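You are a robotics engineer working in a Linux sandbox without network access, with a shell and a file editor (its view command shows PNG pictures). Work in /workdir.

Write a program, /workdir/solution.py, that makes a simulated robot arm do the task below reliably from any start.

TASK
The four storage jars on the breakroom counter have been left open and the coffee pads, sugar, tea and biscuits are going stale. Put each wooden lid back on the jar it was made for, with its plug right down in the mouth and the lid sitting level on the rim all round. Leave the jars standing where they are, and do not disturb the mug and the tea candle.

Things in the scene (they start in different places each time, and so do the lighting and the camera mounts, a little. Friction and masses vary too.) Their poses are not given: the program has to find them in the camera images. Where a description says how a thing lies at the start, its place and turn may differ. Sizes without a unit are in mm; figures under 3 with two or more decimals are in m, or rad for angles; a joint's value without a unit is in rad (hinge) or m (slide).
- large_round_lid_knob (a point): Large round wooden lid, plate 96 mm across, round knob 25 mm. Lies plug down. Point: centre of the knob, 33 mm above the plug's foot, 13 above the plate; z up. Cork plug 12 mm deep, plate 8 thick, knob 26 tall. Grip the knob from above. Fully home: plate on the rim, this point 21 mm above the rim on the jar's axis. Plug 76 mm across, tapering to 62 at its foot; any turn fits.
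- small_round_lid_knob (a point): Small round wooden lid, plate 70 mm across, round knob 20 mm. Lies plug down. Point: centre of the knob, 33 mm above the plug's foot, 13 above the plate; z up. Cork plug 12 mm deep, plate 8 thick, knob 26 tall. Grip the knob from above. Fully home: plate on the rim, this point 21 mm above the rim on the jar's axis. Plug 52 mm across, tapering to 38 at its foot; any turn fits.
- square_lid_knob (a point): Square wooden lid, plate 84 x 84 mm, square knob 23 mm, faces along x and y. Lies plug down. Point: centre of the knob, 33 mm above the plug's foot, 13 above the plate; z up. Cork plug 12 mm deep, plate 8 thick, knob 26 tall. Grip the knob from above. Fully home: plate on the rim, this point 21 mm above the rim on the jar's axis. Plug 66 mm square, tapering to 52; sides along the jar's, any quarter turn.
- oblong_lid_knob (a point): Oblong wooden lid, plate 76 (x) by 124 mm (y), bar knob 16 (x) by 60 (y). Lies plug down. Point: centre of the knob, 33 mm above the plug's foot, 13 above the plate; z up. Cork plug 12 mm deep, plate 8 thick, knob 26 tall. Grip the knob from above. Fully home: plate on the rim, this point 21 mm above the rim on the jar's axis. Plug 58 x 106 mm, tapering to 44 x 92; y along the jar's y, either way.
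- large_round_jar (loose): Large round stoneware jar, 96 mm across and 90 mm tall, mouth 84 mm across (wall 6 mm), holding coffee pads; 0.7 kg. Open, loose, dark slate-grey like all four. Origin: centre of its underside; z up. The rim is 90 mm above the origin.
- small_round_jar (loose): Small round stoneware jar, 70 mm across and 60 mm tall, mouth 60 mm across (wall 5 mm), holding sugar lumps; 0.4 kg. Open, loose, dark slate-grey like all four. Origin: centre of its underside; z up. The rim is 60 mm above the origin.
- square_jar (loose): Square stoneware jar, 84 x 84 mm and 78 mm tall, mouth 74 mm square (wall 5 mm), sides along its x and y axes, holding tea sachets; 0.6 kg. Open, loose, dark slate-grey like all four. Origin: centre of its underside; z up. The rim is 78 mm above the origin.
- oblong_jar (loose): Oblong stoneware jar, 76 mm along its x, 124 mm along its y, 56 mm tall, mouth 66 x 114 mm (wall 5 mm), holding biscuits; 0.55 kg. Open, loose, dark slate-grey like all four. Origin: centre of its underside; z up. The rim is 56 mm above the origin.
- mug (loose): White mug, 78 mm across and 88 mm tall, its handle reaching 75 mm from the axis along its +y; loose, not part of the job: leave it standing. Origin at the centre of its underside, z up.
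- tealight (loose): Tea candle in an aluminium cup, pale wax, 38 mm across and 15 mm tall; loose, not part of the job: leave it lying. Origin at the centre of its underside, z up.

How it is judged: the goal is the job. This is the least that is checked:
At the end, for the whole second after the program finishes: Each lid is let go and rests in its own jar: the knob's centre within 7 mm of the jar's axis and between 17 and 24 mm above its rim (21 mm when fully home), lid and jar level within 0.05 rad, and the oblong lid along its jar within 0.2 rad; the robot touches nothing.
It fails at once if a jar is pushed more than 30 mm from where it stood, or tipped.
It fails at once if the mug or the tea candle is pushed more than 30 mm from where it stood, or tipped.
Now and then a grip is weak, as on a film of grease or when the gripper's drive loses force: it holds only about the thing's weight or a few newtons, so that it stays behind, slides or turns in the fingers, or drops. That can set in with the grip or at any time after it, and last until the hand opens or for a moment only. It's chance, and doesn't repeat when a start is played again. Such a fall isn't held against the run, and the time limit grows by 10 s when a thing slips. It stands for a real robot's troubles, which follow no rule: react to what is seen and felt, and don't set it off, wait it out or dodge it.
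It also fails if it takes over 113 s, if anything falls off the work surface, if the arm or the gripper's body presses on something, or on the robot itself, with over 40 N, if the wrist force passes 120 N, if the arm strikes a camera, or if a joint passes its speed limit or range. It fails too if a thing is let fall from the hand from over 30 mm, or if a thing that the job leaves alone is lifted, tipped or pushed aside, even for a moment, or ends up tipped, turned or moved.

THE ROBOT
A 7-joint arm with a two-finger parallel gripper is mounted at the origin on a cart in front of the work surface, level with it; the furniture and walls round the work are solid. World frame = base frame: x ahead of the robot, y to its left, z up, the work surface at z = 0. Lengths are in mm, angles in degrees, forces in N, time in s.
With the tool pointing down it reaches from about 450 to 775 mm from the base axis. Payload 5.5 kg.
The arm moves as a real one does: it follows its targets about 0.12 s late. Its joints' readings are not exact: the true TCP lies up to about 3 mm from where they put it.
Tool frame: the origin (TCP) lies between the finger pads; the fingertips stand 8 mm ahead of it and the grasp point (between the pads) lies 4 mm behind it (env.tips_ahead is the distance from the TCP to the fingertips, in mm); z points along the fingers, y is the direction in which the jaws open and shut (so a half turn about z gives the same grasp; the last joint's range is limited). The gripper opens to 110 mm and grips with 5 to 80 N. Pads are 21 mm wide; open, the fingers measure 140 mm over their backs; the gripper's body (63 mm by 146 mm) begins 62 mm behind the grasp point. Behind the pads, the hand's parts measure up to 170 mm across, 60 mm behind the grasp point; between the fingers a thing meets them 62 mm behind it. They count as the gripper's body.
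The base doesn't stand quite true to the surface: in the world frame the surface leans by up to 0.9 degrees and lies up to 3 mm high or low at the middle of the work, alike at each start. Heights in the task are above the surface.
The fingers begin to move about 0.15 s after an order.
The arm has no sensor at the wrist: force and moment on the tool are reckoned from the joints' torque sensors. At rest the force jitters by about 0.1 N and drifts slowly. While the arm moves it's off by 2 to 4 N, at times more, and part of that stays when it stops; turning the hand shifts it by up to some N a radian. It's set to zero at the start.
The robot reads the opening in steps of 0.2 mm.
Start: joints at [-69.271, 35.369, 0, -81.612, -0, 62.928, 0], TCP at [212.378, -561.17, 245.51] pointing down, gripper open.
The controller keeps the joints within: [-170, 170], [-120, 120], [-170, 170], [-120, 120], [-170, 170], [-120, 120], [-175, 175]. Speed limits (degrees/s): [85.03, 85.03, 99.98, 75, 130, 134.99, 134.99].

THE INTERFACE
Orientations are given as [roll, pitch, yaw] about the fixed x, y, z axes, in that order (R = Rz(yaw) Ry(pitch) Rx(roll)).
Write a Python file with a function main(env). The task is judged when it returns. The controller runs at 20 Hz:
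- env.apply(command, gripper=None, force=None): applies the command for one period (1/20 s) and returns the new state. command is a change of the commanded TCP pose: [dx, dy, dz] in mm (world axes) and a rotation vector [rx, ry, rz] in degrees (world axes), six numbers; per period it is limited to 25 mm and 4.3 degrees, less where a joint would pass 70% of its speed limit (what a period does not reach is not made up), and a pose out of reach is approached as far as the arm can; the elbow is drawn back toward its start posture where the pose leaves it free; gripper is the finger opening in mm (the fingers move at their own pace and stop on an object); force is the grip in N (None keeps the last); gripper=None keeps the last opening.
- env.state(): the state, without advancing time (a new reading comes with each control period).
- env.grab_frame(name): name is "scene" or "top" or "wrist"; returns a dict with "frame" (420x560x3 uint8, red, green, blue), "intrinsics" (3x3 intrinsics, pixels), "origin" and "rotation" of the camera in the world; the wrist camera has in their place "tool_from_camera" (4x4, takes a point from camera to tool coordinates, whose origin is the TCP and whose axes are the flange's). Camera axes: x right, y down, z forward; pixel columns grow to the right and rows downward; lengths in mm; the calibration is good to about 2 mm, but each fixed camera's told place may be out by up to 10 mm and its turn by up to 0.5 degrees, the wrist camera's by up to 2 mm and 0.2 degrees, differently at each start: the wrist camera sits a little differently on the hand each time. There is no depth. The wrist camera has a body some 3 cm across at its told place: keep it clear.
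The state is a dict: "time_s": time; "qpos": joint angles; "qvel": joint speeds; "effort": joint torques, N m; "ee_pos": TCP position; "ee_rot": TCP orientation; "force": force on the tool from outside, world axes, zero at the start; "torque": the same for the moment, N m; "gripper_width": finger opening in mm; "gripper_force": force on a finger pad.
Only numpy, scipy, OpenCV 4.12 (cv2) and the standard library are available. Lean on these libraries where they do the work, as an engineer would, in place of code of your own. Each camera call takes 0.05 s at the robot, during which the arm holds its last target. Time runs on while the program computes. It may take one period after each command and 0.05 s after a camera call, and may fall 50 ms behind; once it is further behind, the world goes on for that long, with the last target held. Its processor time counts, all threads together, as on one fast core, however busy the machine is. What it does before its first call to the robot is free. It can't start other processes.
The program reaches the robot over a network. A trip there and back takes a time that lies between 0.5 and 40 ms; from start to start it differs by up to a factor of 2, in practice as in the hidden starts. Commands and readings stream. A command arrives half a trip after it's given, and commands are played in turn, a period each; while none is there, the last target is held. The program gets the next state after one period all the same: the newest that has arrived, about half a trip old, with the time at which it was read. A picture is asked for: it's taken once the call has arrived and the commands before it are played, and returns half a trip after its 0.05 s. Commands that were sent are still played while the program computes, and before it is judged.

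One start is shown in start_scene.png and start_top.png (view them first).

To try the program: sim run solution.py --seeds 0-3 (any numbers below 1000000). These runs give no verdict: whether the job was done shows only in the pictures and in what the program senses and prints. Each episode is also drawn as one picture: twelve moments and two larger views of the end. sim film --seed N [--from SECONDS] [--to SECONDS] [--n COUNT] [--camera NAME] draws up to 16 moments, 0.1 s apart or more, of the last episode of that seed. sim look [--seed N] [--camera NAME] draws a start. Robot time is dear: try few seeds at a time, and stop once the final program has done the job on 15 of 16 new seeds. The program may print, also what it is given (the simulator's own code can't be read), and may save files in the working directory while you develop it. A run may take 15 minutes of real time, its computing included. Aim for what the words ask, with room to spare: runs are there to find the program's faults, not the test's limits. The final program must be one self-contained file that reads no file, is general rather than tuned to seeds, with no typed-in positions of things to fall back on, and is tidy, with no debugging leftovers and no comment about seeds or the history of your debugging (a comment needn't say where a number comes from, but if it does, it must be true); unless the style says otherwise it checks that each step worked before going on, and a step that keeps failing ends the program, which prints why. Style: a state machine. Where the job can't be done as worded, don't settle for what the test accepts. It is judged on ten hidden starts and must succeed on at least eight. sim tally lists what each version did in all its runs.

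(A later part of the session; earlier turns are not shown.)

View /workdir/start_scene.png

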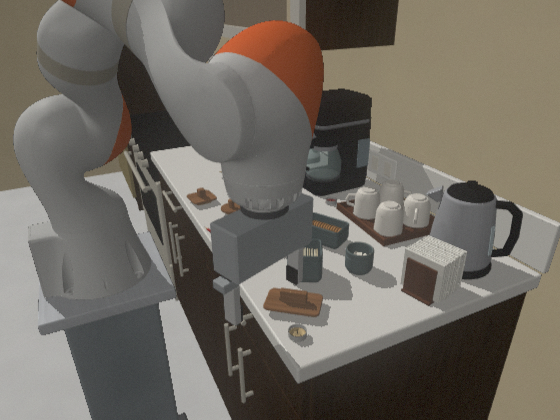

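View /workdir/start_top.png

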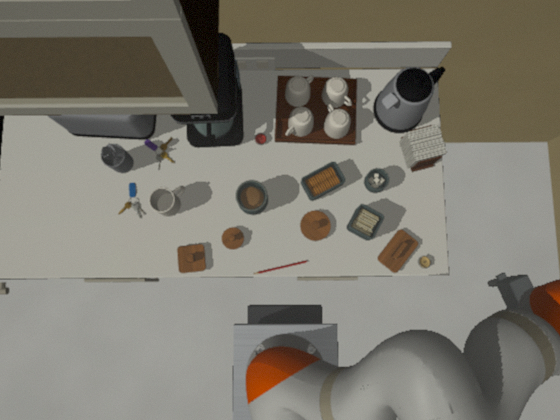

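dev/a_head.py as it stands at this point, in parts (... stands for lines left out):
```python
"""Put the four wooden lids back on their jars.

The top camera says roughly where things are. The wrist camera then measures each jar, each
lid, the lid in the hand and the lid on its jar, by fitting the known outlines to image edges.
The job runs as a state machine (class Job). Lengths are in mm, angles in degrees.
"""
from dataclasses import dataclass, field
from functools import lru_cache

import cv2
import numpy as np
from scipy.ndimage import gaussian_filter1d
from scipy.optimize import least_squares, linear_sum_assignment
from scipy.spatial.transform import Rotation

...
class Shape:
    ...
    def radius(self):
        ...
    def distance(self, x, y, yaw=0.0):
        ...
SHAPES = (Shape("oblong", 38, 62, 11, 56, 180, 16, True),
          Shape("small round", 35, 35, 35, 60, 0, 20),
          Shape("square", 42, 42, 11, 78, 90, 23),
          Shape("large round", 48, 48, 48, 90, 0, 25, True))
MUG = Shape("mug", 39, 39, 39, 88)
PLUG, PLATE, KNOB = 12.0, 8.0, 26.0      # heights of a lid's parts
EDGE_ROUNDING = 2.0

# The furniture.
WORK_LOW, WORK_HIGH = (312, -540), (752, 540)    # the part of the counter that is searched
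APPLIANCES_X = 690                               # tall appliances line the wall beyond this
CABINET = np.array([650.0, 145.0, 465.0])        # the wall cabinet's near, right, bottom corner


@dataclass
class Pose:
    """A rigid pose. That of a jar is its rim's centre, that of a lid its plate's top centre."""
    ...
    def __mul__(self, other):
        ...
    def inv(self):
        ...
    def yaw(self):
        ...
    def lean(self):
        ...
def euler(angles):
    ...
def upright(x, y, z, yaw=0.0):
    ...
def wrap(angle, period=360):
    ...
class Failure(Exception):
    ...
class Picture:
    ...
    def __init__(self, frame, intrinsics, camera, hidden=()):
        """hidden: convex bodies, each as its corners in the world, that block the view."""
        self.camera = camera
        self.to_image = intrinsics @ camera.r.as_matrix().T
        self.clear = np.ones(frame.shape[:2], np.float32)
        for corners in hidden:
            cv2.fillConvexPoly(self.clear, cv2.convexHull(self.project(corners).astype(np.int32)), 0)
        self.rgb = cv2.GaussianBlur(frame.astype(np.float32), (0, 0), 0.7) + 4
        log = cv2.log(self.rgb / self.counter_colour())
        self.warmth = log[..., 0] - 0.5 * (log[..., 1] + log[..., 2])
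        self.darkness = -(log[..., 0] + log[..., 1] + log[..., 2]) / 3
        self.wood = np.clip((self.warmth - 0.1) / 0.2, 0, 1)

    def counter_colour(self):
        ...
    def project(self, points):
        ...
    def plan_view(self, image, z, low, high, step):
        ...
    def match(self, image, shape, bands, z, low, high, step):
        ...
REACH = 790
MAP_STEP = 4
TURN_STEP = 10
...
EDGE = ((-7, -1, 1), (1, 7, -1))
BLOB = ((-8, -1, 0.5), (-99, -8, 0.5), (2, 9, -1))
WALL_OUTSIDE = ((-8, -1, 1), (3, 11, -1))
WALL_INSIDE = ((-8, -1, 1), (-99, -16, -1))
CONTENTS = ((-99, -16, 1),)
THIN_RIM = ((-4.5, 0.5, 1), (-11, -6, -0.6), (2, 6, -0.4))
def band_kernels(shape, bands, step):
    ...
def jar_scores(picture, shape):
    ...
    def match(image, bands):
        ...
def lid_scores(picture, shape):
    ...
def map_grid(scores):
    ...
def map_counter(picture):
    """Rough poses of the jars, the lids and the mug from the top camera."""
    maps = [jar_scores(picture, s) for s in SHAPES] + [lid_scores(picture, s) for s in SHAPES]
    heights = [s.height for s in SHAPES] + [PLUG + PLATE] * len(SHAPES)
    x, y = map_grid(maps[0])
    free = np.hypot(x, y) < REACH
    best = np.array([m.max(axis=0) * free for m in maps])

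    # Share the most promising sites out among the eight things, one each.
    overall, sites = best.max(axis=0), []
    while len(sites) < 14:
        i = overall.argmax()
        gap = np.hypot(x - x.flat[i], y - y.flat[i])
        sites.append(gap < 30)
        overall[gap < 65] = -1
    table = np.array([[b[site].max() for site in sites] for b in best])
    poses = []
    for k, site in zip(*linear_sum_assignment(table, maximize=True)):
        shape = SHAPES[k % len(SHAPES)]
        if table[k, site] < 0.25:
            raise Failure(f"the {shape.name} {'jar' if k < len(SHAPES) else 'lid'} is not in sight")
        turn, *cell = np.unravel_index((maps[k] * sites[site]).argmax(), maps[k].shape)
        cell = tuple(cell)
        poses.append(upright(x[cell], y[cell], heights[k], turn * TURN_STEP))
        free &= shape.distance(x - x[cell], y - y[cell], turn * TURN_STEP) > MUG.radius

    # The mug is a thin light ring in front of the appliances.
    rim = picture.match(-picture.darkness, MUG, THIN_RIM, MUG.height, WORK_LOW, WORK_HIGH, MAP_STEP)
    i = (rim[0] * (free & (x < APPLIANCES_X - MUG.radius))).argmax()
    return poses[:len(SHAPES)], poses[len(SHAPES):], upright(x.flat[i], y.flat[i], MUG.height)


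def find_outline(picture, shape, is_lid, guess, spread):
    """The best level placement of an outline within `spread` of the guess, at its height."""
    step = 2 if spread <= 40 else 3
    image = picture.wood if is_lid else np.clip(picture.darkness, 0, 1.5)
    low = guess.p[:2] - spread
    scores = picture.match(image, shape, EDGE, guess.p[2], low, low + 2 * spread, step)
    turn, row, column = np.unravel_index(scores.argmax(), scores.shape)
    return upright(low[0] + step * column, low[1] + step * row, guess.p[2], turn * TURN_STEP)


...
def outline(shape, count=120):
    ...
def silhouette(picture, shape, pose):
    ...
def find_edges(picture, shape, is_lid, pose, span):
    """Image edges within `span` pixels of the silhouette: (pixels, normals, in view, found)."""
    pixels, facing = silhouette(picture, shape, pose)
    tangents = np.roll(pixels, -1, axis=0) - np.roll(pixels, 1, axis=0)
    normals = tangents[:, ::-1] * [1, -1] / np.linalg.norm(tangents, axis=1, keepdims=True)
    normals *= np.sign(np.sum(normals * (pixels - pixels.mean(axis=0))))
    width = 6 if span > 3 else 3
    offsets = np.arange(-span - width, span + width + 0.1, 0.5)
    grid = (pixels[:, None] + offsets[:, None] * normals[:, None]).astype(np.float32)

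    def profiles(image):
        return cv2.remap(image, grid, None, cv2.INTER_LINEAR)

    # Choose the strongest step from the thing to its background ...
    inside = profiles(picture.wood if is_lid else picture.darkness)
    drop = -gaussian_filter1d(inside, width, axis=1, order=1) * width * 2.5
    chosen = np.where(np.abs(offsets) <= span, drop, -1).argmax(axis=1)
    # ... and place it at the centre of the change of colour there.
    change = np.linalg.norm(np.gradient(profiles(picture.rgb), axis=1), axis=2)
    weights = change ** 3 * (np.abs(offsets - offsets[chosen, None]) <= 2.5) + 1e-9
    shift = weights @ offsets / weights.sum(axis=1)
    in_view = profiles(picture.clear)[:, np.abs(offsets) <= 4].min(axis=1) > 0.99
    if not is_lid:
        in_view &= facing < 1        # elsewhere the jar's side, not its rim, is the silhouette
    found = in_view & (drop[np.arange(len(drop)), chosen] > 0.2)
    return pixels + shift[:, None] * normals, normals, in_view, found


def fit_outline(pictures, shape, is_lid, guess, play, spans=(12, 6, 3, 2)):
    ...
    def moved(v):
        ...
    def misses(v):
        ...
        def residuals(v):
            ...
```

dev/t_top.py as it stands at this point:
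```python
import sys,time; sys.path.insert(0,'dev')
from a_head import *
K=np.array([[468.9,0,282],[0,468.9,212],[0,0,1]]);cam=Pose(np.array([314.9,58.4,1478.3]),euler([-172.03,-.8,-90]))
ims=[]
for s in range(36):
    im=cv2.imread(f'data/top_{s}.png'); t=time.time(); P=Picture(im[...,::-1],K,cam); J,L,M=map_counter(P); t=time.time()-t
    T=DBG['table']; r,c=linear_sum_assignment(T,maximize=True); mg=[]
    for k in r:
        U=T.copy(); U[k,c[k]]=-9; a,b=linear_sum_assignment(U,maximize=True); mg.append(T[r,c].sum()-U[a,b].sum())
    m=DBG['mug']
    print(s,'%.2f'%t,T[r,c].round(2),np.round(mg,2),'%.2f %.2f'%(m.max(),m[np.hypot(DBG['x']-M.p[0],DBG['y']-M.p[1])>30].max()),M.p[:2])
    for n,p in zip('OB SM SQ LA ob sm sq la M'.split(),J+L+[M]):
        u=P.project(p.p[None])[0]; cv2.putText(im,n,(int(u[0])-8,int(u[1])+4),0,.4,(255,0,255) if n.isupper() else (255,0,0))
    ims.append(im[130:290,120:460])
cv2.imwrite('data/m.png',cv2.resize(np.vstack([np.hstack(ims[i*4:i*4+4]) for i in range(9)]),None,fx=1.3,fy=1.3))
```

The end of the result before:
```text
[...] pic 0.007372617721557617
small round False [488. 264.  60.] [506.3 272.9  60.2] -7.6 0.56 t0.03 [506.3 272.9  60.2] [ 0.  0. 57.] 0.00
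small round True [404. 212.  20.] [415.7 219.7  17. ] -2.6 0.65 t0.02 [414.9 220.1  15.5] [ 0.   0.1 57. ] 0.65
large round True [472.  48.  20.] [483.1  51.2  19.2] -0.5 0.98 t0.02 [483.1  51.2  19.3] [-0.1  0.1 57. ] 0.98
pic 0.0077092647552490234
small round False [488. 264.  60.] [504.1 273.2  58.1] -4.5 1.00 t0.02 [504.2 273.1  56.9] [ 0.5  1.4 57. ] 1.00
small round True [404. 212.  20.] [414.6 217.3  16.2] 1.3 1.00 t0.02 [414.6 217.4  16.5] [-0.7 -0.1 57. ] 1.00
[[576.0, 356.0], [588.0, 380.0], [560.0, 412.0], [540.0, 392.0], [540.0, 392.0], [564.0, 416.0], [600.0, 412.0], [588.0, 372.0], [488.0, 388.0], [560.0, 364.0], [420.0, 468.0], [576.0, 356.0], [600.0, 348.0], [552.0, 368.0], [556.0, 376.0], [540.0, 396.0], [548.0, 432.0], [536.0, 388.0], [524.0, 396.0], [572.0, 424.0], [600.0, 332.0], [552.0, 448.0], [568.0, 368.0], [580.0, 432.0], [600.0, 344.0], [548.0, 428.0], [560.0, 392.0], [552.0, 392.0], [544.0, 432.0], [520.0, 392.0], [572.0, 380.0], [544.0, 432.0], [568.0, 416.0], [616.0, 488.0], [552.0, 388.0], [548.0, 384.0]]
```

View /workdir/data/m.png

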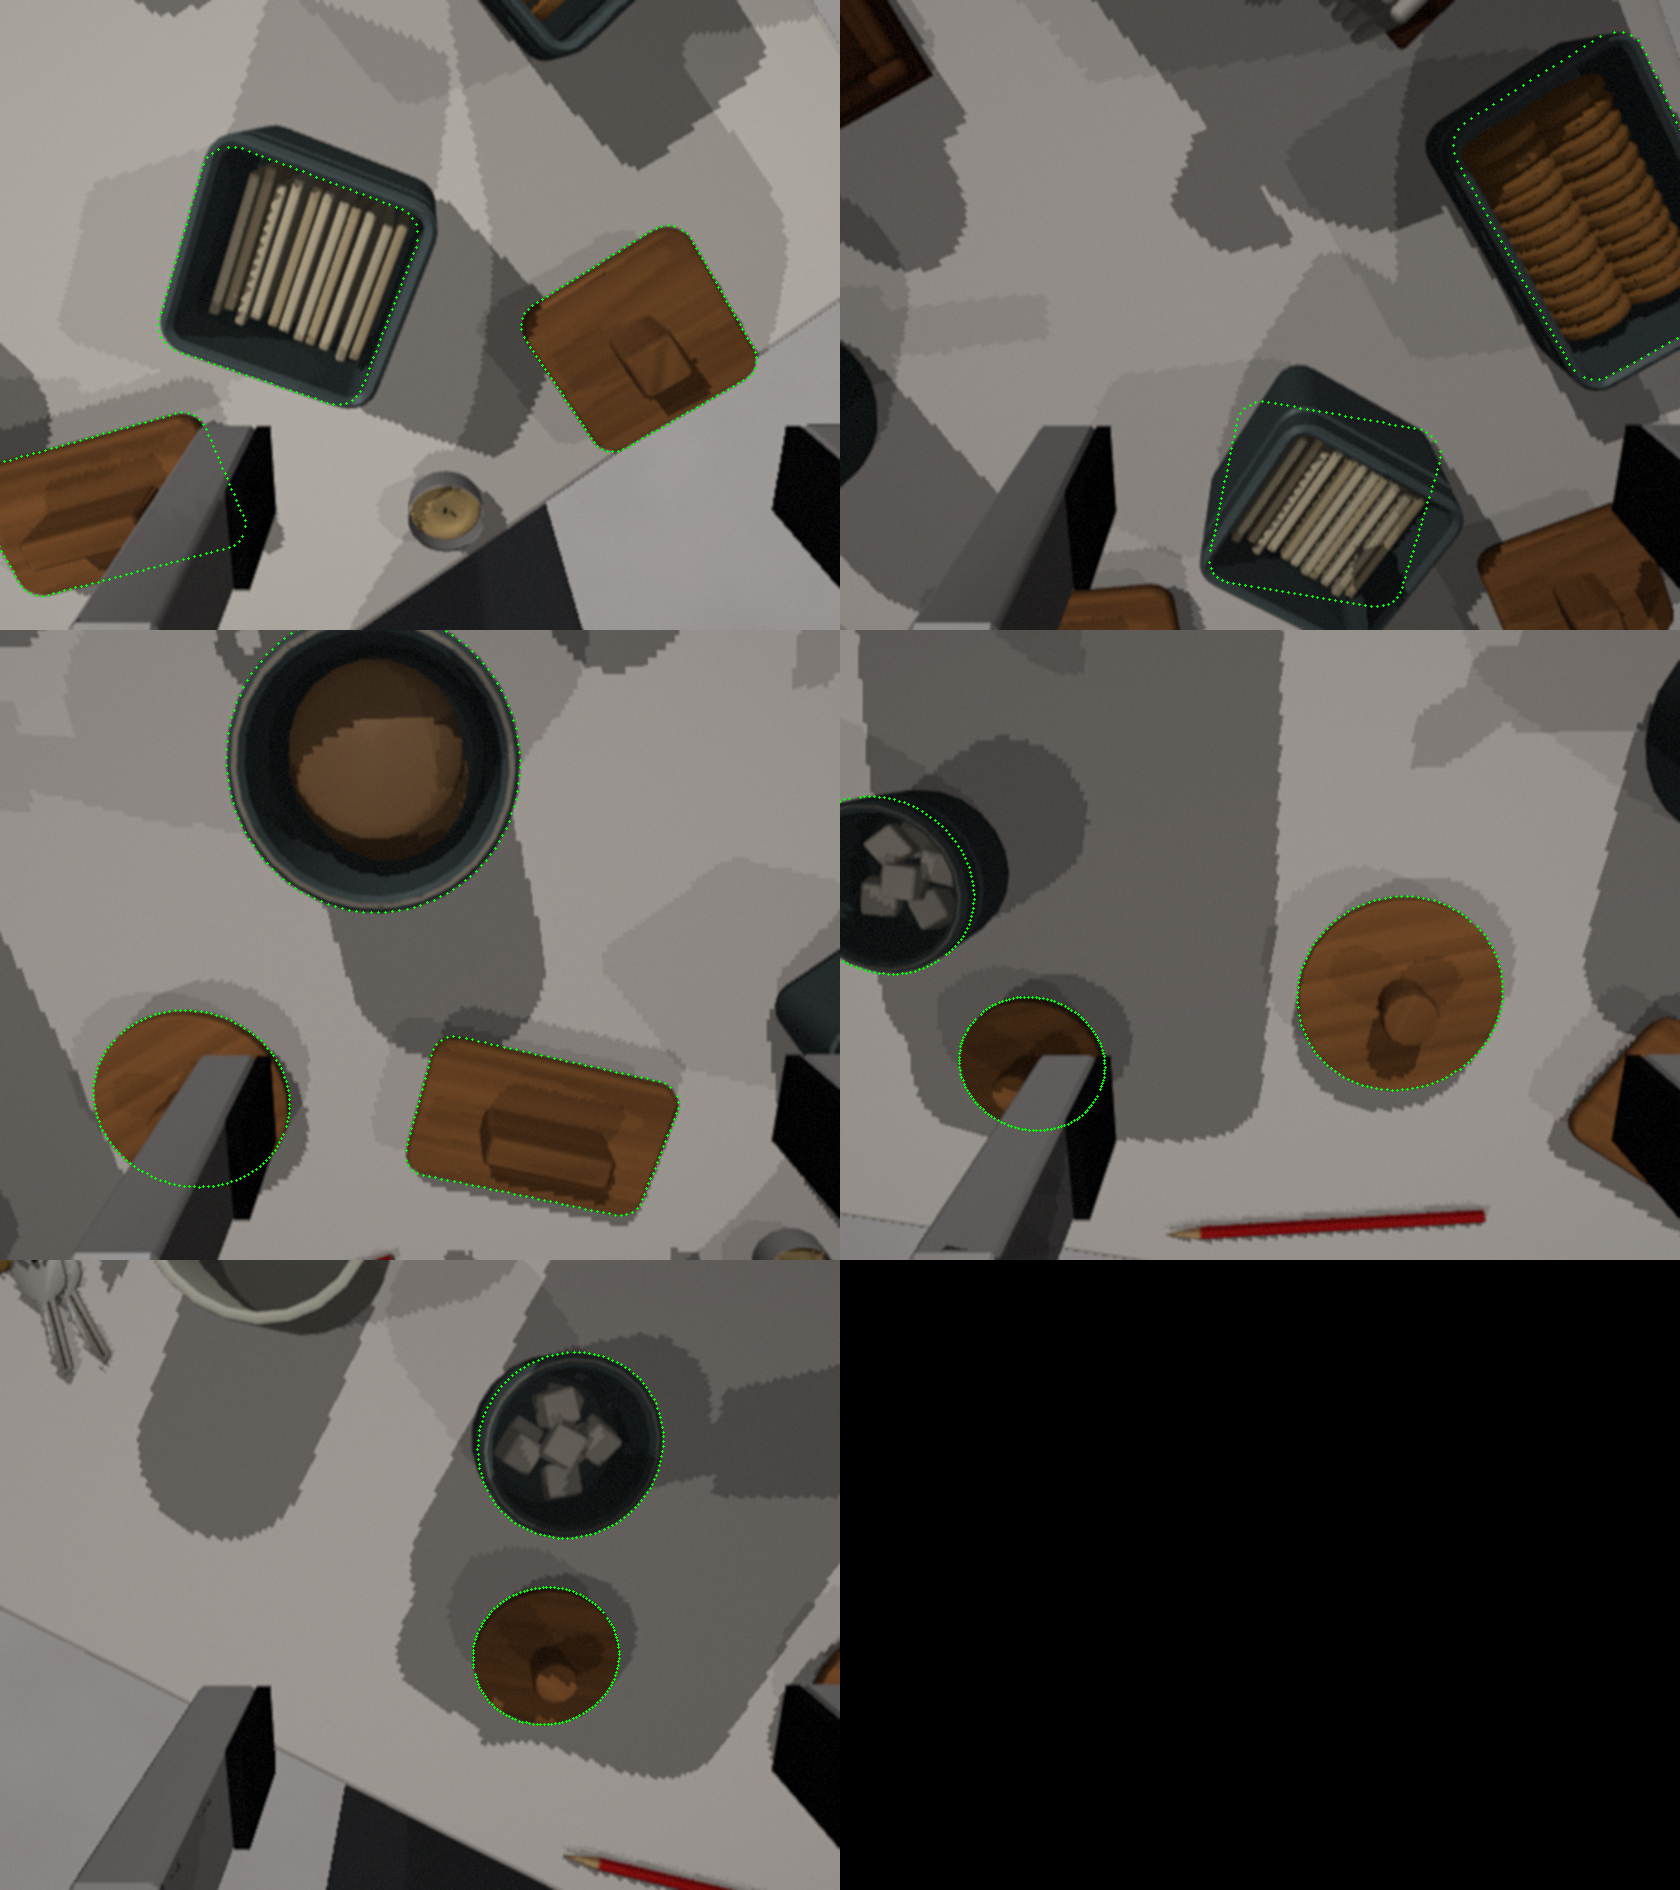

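```bash
cd /workdir; python3 - <<'E'
s=open('dev/a_head.py').read()
s=s.replace("        self.wood = np.clip((self.warmth - 0.1) / 0.2, 0, 1)\n","        self.wood = np.clip((self.warmth - 0.1) / 0.2, 0, 1)\n        self.dark = 2 - 2 * np.exp(-0.6 * np.maximum(self.darkness, 0))\n")
s=s.replace("picture.wood if is_lid else np.clip(picture.darkness, 0, 1.5)","picture.wood if is_lid else picture.dark").replace("picture.wood if is_lid else picture.darkness","picture.wood if is_lid else picture.dark")
s=s.replace("(free & (x < APPLIANCES_X - MUG.radius))","(free & (x < APPLIANCES_X - MUG.radius) & (np.hypot(x, y) < REACH - 30))")
s=s.replace("    i = (rim[0] * (free & (x < APPLIANCES_X - MUG.radius) & (np.hypot(x, y) < REACH - 30))).argmax()","    free &= (x < APPLIANCES_X - MUG.radius) & (np.hypot(x, y) < REACH - 30)\n    i = (rim[0] * free).argmax()")
s=s.replace("from functools import lru_cache","from functools import lru_cache\nfrom itertools import product")
s=s.replace("APPLIANCES_X = 690 ","FRONT_X = 325                                    # the counter's front edge\nAPPLIANCES_X = 690 ")
open('dev/a_head.py','w').write(s)
E
cat > dev/b_motion.py <<'E'


# ---------------------------------------------------------------- the arm
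# A hand pose is [x, y, z, roll, pitch, yaw], with roll near 180 and yaw not wrapped. At twist 0
# the last joint is near the middle of its range and the camera is on the side away from the base.

PERIOD = 0.05
SHOULDER_Z, UPPER_ARM, FOREARM, WRIST_TO_TCP = 360.0, 420.0, 400.0, 275.5
WRIST_RANGE = (432, 790)                 # usable distances from shoulder to wrist
WRIST_RADIUS, WRIST_ROOM = 88, 108       # the wrist's size, and the room it is given if possible
JOINT_SPEEDS = 0.6 * np.array([85, 85, 75, 135, 130, 135])
MAX_TWIST = 158
FINGERTIPS = 8.0
FINGER_GAP = 52                          # the opening for going round a knob
GRIP_FORCE = 30
HAND_RADIUS = 46                         # of the fingers at that opening
TRAVEL_Z = 150


def as_pose(hand):
    return Pose(np.array(hand[:3], float), euler(hand[3:]))


def as_hand(pose, near_yaw):
    roll, pitch, yaw = pose.r.as_euler("xyz", degrees=True)
    return np.r_[pose.p, roll % 360, pitch, near_yaw + wrap(yaw - near_yaw)]


def raised(hand, dz):
    return hand + [0, 0, dz, 0, 0, 0]


def neutral_yaw(p):
    return 180 + np.degrees(np.arctan2(p[..., 1], p[..., 0]))


def wrist_of(hands):
    return hands[..., :3] + euler(hands[..., 3:]).apply([0, 0, -WRIST_TO_TCP])


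def out_of_reach(wrists):
    distance = np.linalg.norm(wrists - [0, 0, SHOULDER_Z], axis=-1)
    return np.maximum(0, np.maximum(WRIST_RANGE[0] - distance, distance - WRIST_RANGE[1]))


def cabinet_gap(wrists):
    return np.linalg.norm(np.maximum(CABINET - wrists, 0), axis=-1)


def rough_joints(hands):
    """Approximate joint angles with the elbow upright, good enough to time a move by."""
    wrist = wrist_of(hands)
    out, up = np.hypot(wrist[:, 0], wrist[:, 1]), wrist[:, 2] - SHOULDER_Z
    cosine = (out ** 2 + up ** 2 - UPPER_ARM ** 2 - FOREARM ** 2) / (2 * UPPER_ARM * FOREARM)
    elbow = np.arccos(np.clip(cosine, -1, 1))
    shoulder = np.arctan2(out, up) - np.arctan2(FOREARM * np.sin(elbow),
                                                UPPER_ARM + FOREARM * np.cos(elbow))
    base = np.arctan2(wrist[:, 1], wrist[:, 0])
    axis = (hands[:, :3] - wrist) / WRIST_TO_TCP
    outward = axis[:, 0] * np.cos(base) + axis[:, 1] * np.sin(base)
    sideways = axis[:, 1] * np.cos(base) - axis[:, 0] * np.sin(base)
    return np.degrees(np.column_stack([base, shoulder, elbow, shoulder + elbow + outward,
                                       1.5 * sideways, np.radians(hands[:, 5]) - base]))


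def finger_corners(opening, side):
    """A box round one finger, in tool coordinates."""
    ys = side * (opening / 2 - 2), side * (opening / 2 + 20)
    return np.array(list(product((-14, 14), ys, (FINGERTIPS + 2, -64))))


class Arm:
    """Smooth, watched moves of the hand, and pictures from the cameras."""

    def __init__(self, env):
        self.env = env
        self.state = env.state()
        self.target = self.measured(neutral_yaw(self.state["ee_pos"]))
        self.camera_shift = np.zeros(3)      # correction to the wrist camera's told place

    @property
    def pose(self):
        return Pose(np.array(self.state["ee_pos"]), euler(self.state["ee_rot"]))

    def measured(self, near_yaw):
        return as_hand(self.pose, near_yaw)

    def step(self, hand, **gripper):
        turn = (euler(hand[3:]) * euler(self.target[3:]).inv()).as_rotvec(degrees=True)
        self.state = self.env.apply(np.r_[hand[:3] - self.target[:3], turn], **gripper)
        self.target = hand

    def wait(self, seconds):
        for _ in range(round(seconds / PERIOD)):
            self.step(self.target)

    def settle(self):
        """Wait for the arm to stand still, and take where it stands as its target."""
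        self.wait(0.15)
        for _ in range(20):
            if np.abs(self.state["qvel"]).max() < 0.35:
                break
            self.wait(PERIOD)
        actual = self.measured(self.target[5])
        if np.abs(actual - self.target).max() > 1.0:
            self.target = actual

    def set_fingers(self, opening, wait=False):
        self.step(self.target, gripper=opening, force=GRIP_FORCE)
        if wait:
            self.wait(0.25)
            for _ in range(40):
                before = self.state["gripper_width"]
                self.wait(0.1)
                if abs(self.state["gripper_width"] - before) < 0.3:
                    break

    def follow(self, path, speed=320, max_force=25, stop=None, smoothing=0.09):
        """Move through the hand poses. False if a contact or `stop()` cut the move short."""
        corners = np.vstack([self.target, path])
        pieces = [np.linspace(a, b, int(np.abs(b - a).max() / 8) + 2)[1:]
                  for a, b in zip(corners, corners[1:])]
        path = np.vstack([corners[:1]] + pieces)
        durations = np.maximum(np.linalg.norm(np.diff(path[:, :3], axis=0), axis=1) / speed,
                               (np.abs(np.diff(rough_joints(path), axis=0)) / JOINT_SPEEDS).max(axis=1))
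        times = np.r_[0, np.cumsum(durations + 1e-6)]
        pad = int(np.ceil(2.4 * smoothing / PERIOD))
        ticks = PERIOD * np.arange(-pad, np.ceil(times[-1] / PERIOD) + pad + 1)
        hands = np.column_stack([np.interp(ticks, times, c) for c in path.T])
        hands = gaussian_filter1d(hands, smoothing / PERIOD, axis=0, mode="nearest", radius=pad)
        rest = np.array(self.state["force"])
        for k in range(1, len(hands)):
            self.step(hands[k])
            if np.linalg.norm(self.state["force"] - rest) > max_force:
                self.step(self.measured(self.target[5]))
                return False
            if stop and stop():
                self.brake(hands[k] - hands[k - 1])
                return False
        return True

    def brake(self, step):
        for share in (0.75, 0.5, 0.25):
            self.step(self.target + share * step)

    def lower_to_touch(self, lowest, speed, force, stop):
        """Creep down until something pushes back. Returns the height reached, or None."""
        recent = [self.state["force"][2]] * 8
        while self.target[2] > lowest and not stop():
            self.step(raised(self.target, -speed * PERIOD))
            recent.append(self.state["force"][2])
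            if recent[-1] - np.median(recent[-20:]) > force:
                self.step(np.r_[self.target[:2], self.state["ee_pos"][2], self.target[3:]])
                return self.target[2]
        return None

    def top_picture(self):
        shot = self.env.grab_frame("top")
        camera = Pose(np.array(shot["origin"]), euler(shot["rotation"]))
        return Picture(shot["frame"], shot["intrinsics"], camera)

    def wrist_picture(self):
        self.settle()
        shot = self.env.grab_frame("wrist")
        self.state = self.env.state()
        mount = np.array(shot["tool_from_camera"])
        hand = self.pose
        camera = hand * Pose(mount[:3, 3] + self.camera_shift, Rotation.from_matrix(mount[:3, :3]))
        fingers = [hand.p + hand.r.apply(finger_corners(self.state["gripper_width"], side))
                   for side in (-1, 1)]
        return Picture(shot["frame"], shot["intrinsics"], camera, fingers)


# ---------------------------------------------------------------- planning

CAMERA_IN_TOOL = np.array([-76.0, 25.0, -127.5])
CAMERA_TILT = 17.0
# Points on the parts of the hand that may meet things beside the one it is gripping.
HAND_POINTS = np.array(list(product((-32, 0, 32), (-85, -55, -25, 25, 55, 85), (-64,)))
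                       + list(product((-11, 11), (-42, 42), (FINGERTIPS, -30)))
                       + [CAMERA_IN_TOOL + d for d in 18 * np.vstack([np.eye(3), -np.eye(3)])])


@dataclass
class Obstacle:
    """An upright prism standing on the counter."""
    shape: Shape
    centre: np.ndarray
    yaw: float
    top: float

    def distance(self, points):
        return self.shape.distance(points[..., 0] - self.centre[0],
                                   points[..., 1] - self.centre[1], self.yaw)


def lid_obstacles(shape, lid):
    half = shape.knob / 2
    knob = Shape("knob", half, 30 if shape.symmetry == 180 else half, half / 2, KNOB)
    tipped = np.sin(np.radians(lid.lean)) * shape.radius
    return [Obstacle(shape, lid.p, lid.yaw, lid.p[2] + tipped),
            Obstacle(knob, lid.p, lid.yaw, lid.p[2] + KNOB)]


def crowding(hand, obstacles):
    """A cost for how near the hand and wrist come to things; 1000 or more means too near."""
    points = hand[:3] + euler(hand[3:]).apply(HAND_POINTS)
    gap = min(np.maximum(o.distance(points), points[:, 2] - o.top).min() for o in obstacles)
    wrist = wrist_of(hand)
    headroom = cabinet_gap(wrist)
    cost = 2 * max(0, 15 - gap) + 1000 * (gap < 2)
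    cost += 2 * max(0, WRIST_ROOM - headroom) + 1000 * (headroom < WRIST_RADIUS)
    cost += 0.5 * max(0, points[:, 0].max() - APPLIANCES_X + 15)
    return cost + 10 * out_of_reach(wrist)


def viewpoint(point):
    """A hand pose from which the wrist camera looks as straight down on the point as it can."""
    yaw = neutral_yaw(point)
    for pitch in (CAMERA_TILT, 12, 8, 4, 0):
        turn = euler([180, pitch, yaw])
        camera = turn.apply(CAMERA_IN_TOOL)
        slant = (TRAVEL_Z + camera[2] - point[2]) * np.tan(np.radians(CAMERA_TILT - 3 - pitch))
        place = point[:2] - camera[:2] - euler([0, 0, yaw]).apply([slant, 8, 0])[:2]
        hand = np.r_[place, TRAVEL_Z, 180, pitch, yaw]
        if out_of_reach(wrist_of(hand)) == 0:
            return hand
    hand[:2] *= 1 + 1.05 * out_of_reach(wrist_of(hand)) / np.hypot(*hand[:2])
    return hand


def hands_on(shape, lid, grip):
    """All the hand poses that hold the lid, at this pose, with this grip (the hand on the lid)."""
    hands = []
    for turn in range(0, 360, shape.symmetry or 15):
        hand = as_hand(lid * upright(0, 0, 0, turn) * grip, neutral_yaw(lid.p))
        if abs(hand[5] - neutral_yaw(lid.p)) < MAX_TWIST:
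            hands.append(hand)
    return hands


def plan_grasp(shape, lid, home, obstacles, yaw_now):
    """Choose the hand poses at the lid and at its home on the jar.

    The hand may be pitched about the jaws' axis to keep the wrist from the cabinet or the base.
    """
    best = (np.inf,)
    for pitch in (0, 8, -8, 16, -16, 24, -24):
        if best[0] < abs(pitch):
            break
        height = FINGERTIPS + 6 + 10 * np.sin(np.radians(abs(pitch)))
        beside = (KNOB / 2 - height) * np.tan(np.radians(pitch))
        grip = Pose(np.array([-beside, 0, height]), euler([180, pitch, 90]))
        grip = Pose(np.array([0, -beside, height]), grip.r)
        picks = [(crowding(h, obstacles) + 0.03 * abs(h[5] - yaw_now), h)
                 for h in hands_on(shape, lid, grip)]
        places = [(crowding(raised(h, PLUG + 8), obstacles) + crowding(h, obstacles)
                   + 0.03 * abs(h[5] - neutral_yaw(h)), h) for h in hands_on(shape, home, grip)]
        for (a, pick), (b, place) in product(picks, places):
            cost = a + b + abs(pitch) + 0.02 * abs(pick[5] - place[5])
            if cost < best[0]:
                best = (cost, pick, place)
    if best[0] >= 1000:
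        raise Failure(f"there is no room for the hand at the {shape.name} lid or its jar")
    return best[1:]


def plan_route(start, goal, obstacles, radius, hang, carrying=False):
    """Hand poses that lead up, across and down to the goal, over things and under the cabinet.

    radius, hang: the reach of the fingers or the carried lid round and below the TCP.
    """
    middle = (start[:2] + goal[:2]) / 2
    vias = middle + np.array(list(product(range(-120, 121, 30), range(-120, 121, 60))))
    u = np.linspace(0, 1, 41)
    routes = np.tile(start + u[:, None] * (goal - start), (len(vias), 1, 1))
    routes[..., :2] += (vias - middle)[:, None] * np.sin(np.pi * u)[:, None]
    steps = np.linalg.norm(np.diff(routes[..., :2], axis=1), axis=2)

    distances = np.array([o.distance(routes) for o in obstacles])
    tops = np.array([o.top for o in obstacles])[:, None, None]
    floor = np.where(distances < radius + 8, tops, 0).max(axis=0) + hang + 6
    near = np.where(distances < radius + 25, tops, 0).max(axis=(0, 2)) + hang
    level = np.maximum(near + 22, 0 if carrying else goal[2])

    wrists = wrist_of(routes.reshape(-1, 6)).reshape(*routes.shape[:2], 3)
    wrists[..., 2] -= routes[..., 2]
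    aside = np.linalg.norm(np.maximum(CABINET[:2] - wrists[..., :2], 0), axis=2)
    under = np.sqrt(np.maximum(WRIST_ROOM ** 2 - aside ** 2, 0))
    ceiling = CABINET[2] - wrists[..., 2] - under + 2 * np.maximum(aside - WRIST_ROOM, 0)
    routes[..., 2] = np.minimum(level[:, None], ceiling)
    routes[:, 1:-1, 2] = np.maximum(routes[..., 2], floor)[:, 1:-1]
    wrists[..., 2] += routes[..., 2]

    def along(values):
        return np.sum(values[:, 1:] * steps, axis=1)

    cost = steps.sum(axis=1) + level + 30 * out_of_reach(wrists).max(axis=1)
    cost += 20 * np.maximum(WRIST_ROOM - cabinet_gap(wrists), 0).max(axis=1)
    cost += 10 * np.maximum(routes[..., 0] + radius - APPLIANCES_X, 0).max(axis=1)
    if carrying:    # keep over the open counter, where a lid that slips comes to no harm
        cost += 1.5 * along(((distances < 0.6 * radius) * tops).max(axis=0) / 60)
        cost += 1.5 * along(routes[..., 0] < FRONT_X + radius + 20)
    best = cost.argmin()
    if cabinet_gap(wrists[best]).min() < WRIST_RADIUS:
        raise Failure("there is no way past the wall cabinet")
    return np.vstack([routes[best], goal])
E
cat > dev/c_job.py <<'E'


# ---------------------------------------------------------------- the job

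GOOD_FIT = 0.7
STANDING = (20, 20, 10, 0.1, 0.1, 20)    # play of a fit: a thing standing on the counter
LOOSE = (20, 20, 20, 15, 15, 20)         # a lid that may lie anyhow
HELD = (5, 5, 5, 3, 3, 3)                # a lid in the fingers
MAX_TRIES = 5


@dataclass
class Pair:
    shape: Shape
    jar: Pose
    lid: Pose
    closed: bool = False
    fallen: bool = False     # the lid no longer lies as it did at the start
    tries: int = 0

    @property
    def home(self):
        return self.jar * upright(0, 0, PLATE)


class Job:
    """The state machine. Each state is a method that returns the next state, or None when done."""

    def __init__(self, env):
        self.arm = Arm(env)
        self.pairs = []
        self.mug = None
        self.pair = None         # the jar and lid in hand
        self.pick = None         # the hand's pose on the lid where it lies ...
        self.place = None        # ... and on the lid at home
        self.held = None         # the lid's pose in the hand

    def run(self):
        state = self.map_scene
        while state:
            state = state()

    def say(self, text):
        name = f"{self.pair.shape.name}: " if self.pair else ""
        print(f"[{self.arm.state['time_s']:5.1f} s] {name}{text}")

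    def retry(self, why, state):
        self.say(why)
        self.pair.tries += 1
        if self.pair.tries > MAX_TRIES:
            raise Failure(f"the {self.pair.shape.name} lid keeps failing: {why}")
        return state

    # ---- helpers

    def obstacles(self, with_own_lid):
        handle_reach = Shape("mug", 75, 75, 75, MUG.height)
        found = [Obstacle(handle_reach, self.mug.p, 0, MUG.height)]
        for pair in self.pairs:
            found.append(Obstacle(pair.shape, pair.jar.p, pair.jar.yaw, pair.jar.p[2]))
            if with_own_lid or pair is not self.pair:
                found += lid_obstacles(pair.shape, pair.lid)
        return found

    def travel(self, goal):
        """Move the empty hand."""
        radius = HAND_RADIUS + max(0, self.arm.state["gripper_width"] - FINGER_GAP) / 2
        route = plan_route(self.arm.target, goal, self.obstacles(True), radius, FINGERTIPS)
        if not self.arm.follow(route):
            raise Failure("the hand ran into something")

    def measure(self, shape, is_lid, guess, spread):
        """Measure a thing that stands on the counter, from where the hand is. None if not seen."""
        picture = self.arm.wrist_picture()
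        rough = find_outline(picture, shape, is_lid, guess, spread)
        pose, support = fit_outline([picture], shape, is_lid, rough, STANDING)
        height = PLUG + PLATE if is_lid else shape.height
        print("   measure", shape.name, is_lid, pose.p.round(1), round(pose.yaw,1), round(support,2), (pose.p-guess.p).round(1))
        return pose if support > GOOD_FIT and abs(pose.p[2] - height) < 12 else None

    def dropped(self):
        return self.arm.state["gripper_width"] < self.pair.shape.knob - 5

    def see_held_lid(self):
        """Update the lid's pose in the hand. False if it is no longer where it can be held."""
        picture = self.arm.wrist_picture()
        shape, hand = self.pair.shape, self.arm.pose
        for slid in (0, 8, 16):
            guess = hand * self.held * upright(0, 0, -slid)
            lid, support = fit_outline([picture], shape, True, guess, HELD)
            h=(hand*self.held).inv()*lid; print("   held", h.p.round(1), h.r.as_rotvec(degrees=True).round(1), round(support,2), self.arm.state["gripper_width"], self.arm.state["gripper_force"])
            if support > GOOD_FIT:
                self.held = hand.inv() * lid
                return True
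        return False

    def let_go(self):
        """Open the fingers and draw them up clear of the knob."""
        self.arm.set_fingers(FINGER_GAP, wait=True)
        self.arm.follow([raised(self.arm.target, KNOB - 6)], speed=120, smoothing=0.05)

    # ---- states

    def map_scene(self):
        for _ in range(3):
            try:
                jars, lids, self.mug = map_counter(self.arm.top_picture())
            except Failure as failure:
                problem = failure
                continue
            self.pairs = [Pair(*things) for things in zip(SHAPES, jars, lids)]
            return self.calibrate
        raise problem

    def calibrate(self):
        """See one lid from two sides: this shows the errors in both cameras' told places."""
        for pair in sorted(self.pairs, key=lambda pair: pair.lid.p[1]):
            place = pair.lid.p[:2] * max(1, 450 / np.hypot(*pair.lid.p[:2]))
            place[0] = min(place[0], CABINET[0] - WRIST_ROOM)
            turns, seen = [], []
            for twist in (-20, 70):
                self.travel(np.r_[place, TRAVEL_Z, 180, 0, neutral_yaw(place) + twist])
                seen.append(self.measure(pair.shape, True, pair.lid, 36))
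                turns.append(self.arm.pose.r.as_matrix()[:2, :2])
            if None in seen:
                continue
            shift = np.linalg.solve(turns[0] - turns[1], seen[1].p[:2] - seen[0].p[:2])
            if np.linalg.norm(shift) > 5:
                continue
            self.arm.camera_shift[:2] = shift
            map_error = seen[0].p[:2] - pair.lid.p[:2]
            for thing in [self.mug] + [t for p in self.pairs for t in (p.jar, p.lid)]:
                thing.p[:2] += map_error
            self.say(f"wrist camera off by {shift.round(1)} mm, top camera by {map_error.round(1)} mm")
            return self.survey_jars
        raise Failure("no lid could be measured with the wrist camera")

    def survey_jars(self):
        for pair in sorted(self.pairs, key=lambda pair: pair.jar.p[1]):
            self.survey(pair)
        self.arm.set_fingers(FINGER_GAP)
        return self.choose_lid

    def survey(self, pair):
        for nudge in ((0, 0, 0), (-12, 12, 0), (-12, -12, 0)):
            self.travel(viewpoint(pair.jar.p + nudge))
            jar = self.measure(pair.shape, False, pair.jar, 24)
            if jar:
                pair.jar = jar
                return
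        raise Failure(f"the {pair.shape.name} jar could not be measured")

    def choose_lid(self):
        self.pair = next((pair for pair in self.pairs if not pair.closed), None)
        if self.pair is None:
            self.say("all four jars are closed")
            return None
        return self.find_lid

    def find_lid(self):
        pair = self.pair
        self.travel(viewpoint(pair.lid.p))
        lid = self.measure(pair.shape, True, pair.lid, 36)
        if lid is None:
            return self.retry("the lid is not where it was expected", self.find_lid)
        pair.lid = lid
        return self.grasp

    def grasp(self):
        arm, pair = self.arm, self.pair
        self.pick, self.place = plan_grasp(pair.shape, pair.lid, pair.home, self.obstacles(False),
                                           arm.target[5])
        print("   plan", self.pick.round(1), self.place.round(1))
        self.travel(raised(self.pick, KNOB + 8))
        arm.settle()
        if not arm.follow([self.pick], speed=70, max_force=12, smoothing=0.06):
            self.let_go()
            return self.retry("the fingers met something on the way down", self.find_lid)
        arm.set_fingers(0, wait=True)
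        if abs(arm.state["gripper_width"] - pair.shape.knob) > 3.5:
            why = f"the fingers closed to {arm.state['gripper_width']:.1f} mm, not on the knob"
            self.let_go()
            return self.retry(why, self.find_lid)
        self.held = arm.pose.inv() * pair.lid
        if not self.see_held_lid():
            self.let_go()
            return self.retry("the lid is not seen in the fingers", self.find_lid)
        return self.lift

    def lift(self):
        """Lift the lid a little and see that it comes along."""
        arm = self.arm
        before = self.held
        arm.follow([raised(arm.target, 12)], speed=60, smoothing=0.06)
        if self.dropped() or not self.see_held_lid() or np.linalg.norm(self.held.p - before.p) > 4:
            arm.follow([raised(self.pick, 6)], speed=60, max_force=8, smoothing=0.06)
            self.let_go()
            return self.retry("the lid slipped as it was lifted", self.find_lid)
        return self.carry

    def carry(self):
        arm, pair = self.arm, self.pair
        hang = self.held.inv().p[2] + PLATE + PLUG
        room = cabinet_gap(wrist_of(raised(self.place, PLUG + 20))) - WRIST_ROOM
        goal = raised(self.place, PLUG + np.clip(20 + room, 8, 20))
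        route = plan_route(arm.target, goal, self.obstacles(False), pair.shape.radius, hang, True)
        print("   route", route[[0,10,20,30,40]].round().tolist())
        if arm.follow(route, speed=260, stop=self.dropped):
            return self.seat
        if not self.dropped():
            raise Failure("the hand ran into something")
        raise Failure("dropped")

    def seat(self):
        arm, pair = self.arm, self.pair
        if self.dropped() or not self.see_held_lid():
            raise Failure("lost at hover")
        # Keep the hand's attitude, but for the turn that lines the lid up with the jar.
        lid = arm.pose * self.held
        turn = wrap(pair.jar.yaw - lid.yaw, pair.shape.symmetry) if pair.shape.symmetry else 0
        hand = arm.target + [0, 0, 0, 0, 0, turn]
        hand[:3] += pair.home.p - (as_pose(hand) * self.held).p
        print("   seat", (hand-self.place).round(1), round(lid.lean,1))
        arm.follow([raised(hand, PLUG + 4), raised(hand, 6)], speed=50, max_force=10, smoothing=0.06)
        arm.settle()
        height = arm.lower_to_touch(hand[2] - 8, 10, 5, self.dropped)
        print("   touch", None if height is None else round(height-hand[2],1), arm.state["force"].round(1))
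        self.let_go()
        pair.lid = pair.home
        return self.inspect

    def inspect(self):
        arm, pair = self.arm, self.pair
        self.travel(viewpoint(pair.home.p))
        picture = arm.wrist_picture()
        rough = find_outline(picture, pair.shape, True, pair.home, 20)
        lid, support = fit_outline([picture], pair.shape, True, rough, LOOSE)
        print("   inspect", (lid.p-pair.home.p).round(1), round(wrap(lid.yaw-pair.jar.yaw,pair.shape.symmetry or 1),1), round(lid.lean,1), round(support,2))
        pair.closed = True
        self.say("closed")
        return self.choose_lid


def main(env):
    try:
        Job(env).run()
    except Failure as failure:
        print(f"Stopped: {failure}")
E
cat > dev/rec.py <<'E'

_main=main
def main(env):
    import pickle,traceback
    class W:
        def __init__(s): s.log=[]; s.frames=[]
        def state(s): return env.state()
        def apply(s,c,**k):
            st=env.apply(c,**k); s.log.append(st); return st
        def grab_frame(s,n):
            f=env.grab_frame(n); s.frames.append((n,f,env.state())); return f
    w=W()
    try: _main(w)
    except Exception: print(traceback.format_exc())
    key=int(w.frames[0][1]['origin'][0]*100); print('rec',key)
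    pickle.dump((w.frames,w.log),open(f'data/r_{key}.pkl','wb'))
E
python3 - <<'E'
s=open('/workdir/dev/b_motion.py').read()
s=s.replace("""        beside = (KNOB / 2 - height) * np.tan(np.radians(pitch))
        grip = Pose(np.array([-beside, 0, height]), euler([180, pitch, 90]))
        grip = Pose(np.array([0, -beside, height]), grip.r)
""","""        grip = Pose(np.array([0, 0, height]), euler([180, pitch, 90]))
""")
open('/workdir/dev/b_motion.py','w').write(s)
E
cat dev/a_head.py dev/b_motion.py dev/c_job.py > solution.py; cat solution.py dev/rec.py > dev/run.py
cat > dev/t_plan.py <<'E'
import sys,time; sys.path.insert(0,'.')
from solution import *
np.set_printoptions(precision=0,suppress=True,linewidth=200)
K=np.array([[468.9,0,282],[0,468.9,212],[0,0,1]]);cam=Pose(np.array([314.9,58.4,1478.3]),euler([-172.03,-.8,-90]))
for s in range(36):
    J,L,M=map_counter(Picture(cv2.imread(f'data/top_{s}.png')[...,::-1],K,cam))
    j=Job.__new__(Job); j.mug=M; j.pairs=[Pair(*t) for t in zip(SHAPES,J,L)]; o=f'{s}'
    for p in j.pairs:
        j.pair=p; t=time.time()
        try:
            ob=j.obstacles(False); a,b=plan_grasp(p.shape,p.lid,p.home,ob,neutral_yaw(p.lid.p))
            r=plan_route(a,raised(b,20),ob,p.shape.radius,34,True)
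            r2=plan_route(raised(b,20),viewpoint(p.home.p),ob,46,8)
            o+=' | p%3d tw%4d %4d c%3d %3d z%3d g%3d %.2f'%(round(a[4]),a[5]-neutral_yaw(a),b[5]-neutral_yaw(b),crowding(a,ob),crowding(raised(b,20),ob),r[:,2].max(),min(999,cabinet_gap(wrist_of(np.vstack([r,r2]))).min()),time.time()-t)
        except Failure as e: o+=f' | {e} {p.jar.p} {p.jar.yaw}'
        p.lid=p.home
    print(o)
E
python3 dev/t_plan.py
```

```text
0 | p  0 tw  82   75 c  0  17 z134 g126 0.02 | p  0 tw  -4    1 c  0   0 z144 g203 0.03 | p-24 tw  49  152 c  0   0 z134 g107 0.03 | p  0 tw  -4 -156 c  0   2 z146 g383 0.06
1 | p  0 tw  76   47 c  0   0 z134 g339 0.01 | p  0 tw  10   34 c  0   3 z116 g115 0.06 | p  0 tw  25   44 c  0   0 z134 g405 0.01 | p  0 tw   9    0 c  0   0 z146 g151 0.02
2 | p  0 tw -57  -21 c  0   0 z146 g229 0.01 | p  0 tw   3   10 c  0   0 z116 g360 0.03 | p 24 tw -86  -19 c  0   5 z134 g162 0.03 | p  0 tw   0    0 c  0   0 z146 g187 0.05
3 | p  0 tw  58  -19 c  0   0 z112 g107 0.01 | p  0 tw  -7   12 c  0   0 z116 g245 0.05 | p  0 tw   0    5 c  0   0 z134 g422 0.02 | p 24 tw  26   23 c  0   1 z146 g275 0.25
4 | p  0 tw -62   50 c  0   4 z112 g215 0.02 | p  8 tw   8   47 c  0   0 z144 g119 0.12 | p -8 tw -50 -148 c  0   0 z146 g366 0.05 | p  0 tw  -7   10 c  0   0 z146 g296 0.05
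5 | p 16 tw -85   19 c  0   0 z134 g160 0.02 | p  0 tw  -1   -9 c  0   0 z116 g108 0.04 | p  0 tw  10  -18 c  0   0 z134 g231 0.02 | p  0 tw  -7   -7 c  0   0 z146 g514 0.04
6 | p  0 tw  50   98 c  0   3 z112 g107 0.02 | p  0 tw   0 -155 c  0   0 z134 g226 0.10 | p 24 tw -24   33 c  0   3 z134 g248 0.05 | p  0 tw -22    2 c  0   0 z146 g124 0.04
7 | p-24 tw-106  145 c  0   6 z144 g107 0.03 | p  8 tw  -1   25 c  0   1 z134 g137 0.10 | p  0 tw -23  -87 c  0   3 z134 g355 0.03 | p  0 tw   2    9 c  0   0 z146 g216 0.04
8 | p  0 tw  38  -63 c  0   0 z134 g222 0.02 | p  0 tw  -1    2 c  0   1 z144 g107 0.04 | p  0 tw  25   -8 c  0   0 z134 g372 0.02 | p  0 tw  -6 -146 c  0   2 z168 g138 0.10
9 | p  0 tw-109 -157 c  0   0 z146 g161 0.02 | p  0 tw  -8 -154 c  0   0 z116 g216 0.10 | p  0 tw  46   19 c  0   0 z134 g108 0.02 | p 24 tw  42   12 c  0   0 z146 g195 0.23
10 | p  0 tw -21 -100 c  0   0 z134 g107 0.01 | p  0 tw   9   21 c  0   0 z116 g107 0.04 | p  0 tw -25  -37 c  0   0 z134 g212 0.02 | p  0 tw -10    2 c  0   0 z146 g187 0.04
11 | p  0 tw 105   37 c  0   0 z146 g213 0.02 | p  0 tw  -8    5 c  0   0 z116 g394 0.04 | p  0 tw   4 -148 c  0   0 z146 g107 0.03 | p  0 tw -15    0 c  0   0 z146 g192 0.04
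12 | p 16 tw -74    8 c  0   0 z144 g173 0.02 | p  0 tw   3   68 c  0   7 z146 g104 0.10 | p  0 tw  37   32 c  0   0 z146 g178 0.02 | p  0 tw -32   -4 c  0   0 z146 g248 0.04
13 | p 16 tw  38   60 c  0   9 z146 g107 0.03 | p  0 tw   3   26 c  0   3 z146 g118 0.10 | p  0 tw -43   44 c  0   0 z146 g180 0.02 | p  0 tw   5   23 c  0   0 z146 g200 0.04
14 | p  0 tw -98  -69 c  0  19 z146 g237 0.03 | p  0 tw   1   -7 c  0   0 z146 g109 0.04 | p  0 tw  31   38 c  0   0 z146 g266 0.02 | p  0 tw   5   -3 c  0   0 z146 g149 0.04
15 | p  0 tw -62 -156 c  0   0 z112 g264 0.01 | p  0 tw  30    5 c  0   0 z144 g160 0.02 | p  0 tw -32  -24 c  0   7 z146 g104 0.02 | p 16 tw -69   14 c  0   0 z146 g192 0.09
16 | p  0 tw  16  109 c  0   0 z134 g224 0.02 | p  0 tw   7   17 c  0   0 z144 g107 0.05 | p  0 tw -17  -37 c  0   0 z134 g197 0.02 | p  0 tw  -5   -8 c  0   0 z146 g536 0.04
17 | p  0 tw-108  -40 c  0  37 z134 g237 0.04 | p  0 tw   1    2 c  0   0 z116 g478 0.04 | p  8 tw  -1   20 c  0   1 z134 g181 0.02 | p  8 tw  -4    7 c  0   0 z146 g107 0.10
18 | p  0 tw -52  -13 c  0   0 z146 g229 0.02 | p  8 tw   9    0 c  0   0 z134 g108 0.12 | p  0 tw  43   44 c  0   0 z134 g222 0.02 | p  0 tw  -4    7 c  0   0 z146 g412 0.04
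19 | p  0 tw  48   58 c  0   0 z134 g158 0.01 | p 24 tw  78    8 c  0   0 z116 g170 0.24 | p  0 tw -19  -33 c  0   0 z146 g116 0.01 | p  0 tw  -7    8 c  0   0 z146 g229 0.04
20 | p 16 tw -36  -28 c  0   2 z144 g213 0.02 | p  0 tw -15    3 c  0   0 z146 g333 0.02 | p 24 tw -31   28 c  0   7 z134 g148 0.03 | p  0 tw   0    9 c  0   0 z146 g195 0.03
21 | p  0 tw -43  -10 c  0   0 z112 g216 0.01 | p  0 tw  -2 -140 c  0   0 z116 g330 0.06 | p  8 tw -13    3 c  0   0 z144 g110 0.02 | p  0 tw   9   39 c  0   0 z146 g248 0.03
22 | p  0 tw -30 -100 c  0   0 z116 g336 0.01 | p  0 tw -19    1 c  0   0 z146 g237 0.03 | p 24 tw -96   -8 c  0   0 z134 g198 0.03 | p  0 tw   8  -11 c  0   0 z146 g166 0.03
23 | p  0 tw -46   11 c  0   0 z146 g125 0.01 | p  8 tw  -2    3 c  0   0 z144 g107 0.07 | p-24 tw -38 -138 c  0   6 z134 g382 0.03 | p  0 tw   5    0 c  0   0 z146 g169 0.03
24 | p  0 tw  67   74 c  0  27 z112 g235 0.03 | p  0 tw   3   23 c  0   0 z116 g108 0.03 | p  0 tw  -8    8 c  0   0 z144 g141 0.01 | p  0 tw -27   -2 c  0   0 z146 g342 0.03
25 | p  0 tw  80   36 c  0   0 z134 g305 0.01 | p  0 tw   1    1 c  0   0 z116 g132 0.03 | p  0 tw  32  -32 c  0   0 z134 g429 0.01 | p 16 tw   6   18 c  0   3 z146 g219 0.14
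26 | p  0 tw  74   28 c  0   0 z146 g107 0.01 | p  0 tw  -7   -1 c  0   0 z120 g218 0.03 | p  0 tw  82   48 c  0  11 z146 g292 0.04 | p  0 tw   7    0 c  0   0 z146 g169 0.03
27 | p  0 tw -51  -93 c  0  29 z112 g107 0.02 | p  8 tw -54   -1 c  0   0 z120 g108 0.06 | p  0 tw  31   41 c  0   0 z146 g270 0.01 | p  0 tw   2   11 c  0   0 z146 g210 0.03
28 | p  0 tw -70   39 c  0   0 z112 g448 0.01 | p  0 tw -12 -145 c  0   0 z116 g240 0.07 | p 24 tw  22    2 c  0   5 z134 g141 0.04 | p  0 tw   0   -4 c  0   0 z146 g134 0.03
29 | p  8 tw -34  -30 c  3   0 z112 g162 0.01 | p  0 tw   2 -157 c  0   0 z116 g369 0.07 | p  0 tw   7  -12 c  7   0 z146 g219 0.02 | p  0 tw   0   -8 c  0   0 z146 g113 0.03
30 | p  0 tw  33   59 c  0   0 z146 g123 0.01 | p  0 tw  -1 -146 c  0   0 z134 g320 0.06 | p  0 tw  38   46 c  0   0 z134 g235 0.01 | p  0 tw  -6   29 c  0   7 z146 g149 0.10
31 | p  0 tw -77  -49 c  0   0 z134 g267 0.01 | p  0 tw -46   -2 c  0   0 z116 g107 0.03 | p 24 tw-115  -18 c  0   5 z150 g275 0.03 | p  0 tw  12    0 c  0   0 z146 g116 0.03
32 | p  0 tw  67   44 c 14   0 z146 g223 0.02 | p  0 tw   6   21 c  0   0 z116 g107 0.02 | p  0 tw  27   53 c  0   1 z134 g225 0.01 | p  0 tw   8  -10 c  0   0 z146 g135 0.02
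33 | p -8 tw -65   30 c  0   0 z146 g313 0.01 | p  0 tw  10    1 c  0   0 z134 g229 0.03 | p  0 tw  28   51 c  0   0 z134 g141 0.01 | p  0 tw   2   -2 c  0   0 z146 g340 0.02
34 | p  8 tw -25  -34 c  0   1 z144 g108 0.02 | p  0 tw   1   50 c  0   1 z134 g193 0.03 | p 24 tw -79   -3 c 16   7 z146 g240 0.03 | p  0 tw  -1    0 c  0   0 z146 g219 0.03
35 | p  0 tw -50  -48 c  0  13 z112 g249 0.02 | p  0 tw   1    0 c  0   0 z116 g345 0.03 | p  0 tw  23  -21 c  0   0 z134 g147 0.01 | p  8 tw   1   22 c  0   0 z168 g115 0.08
```

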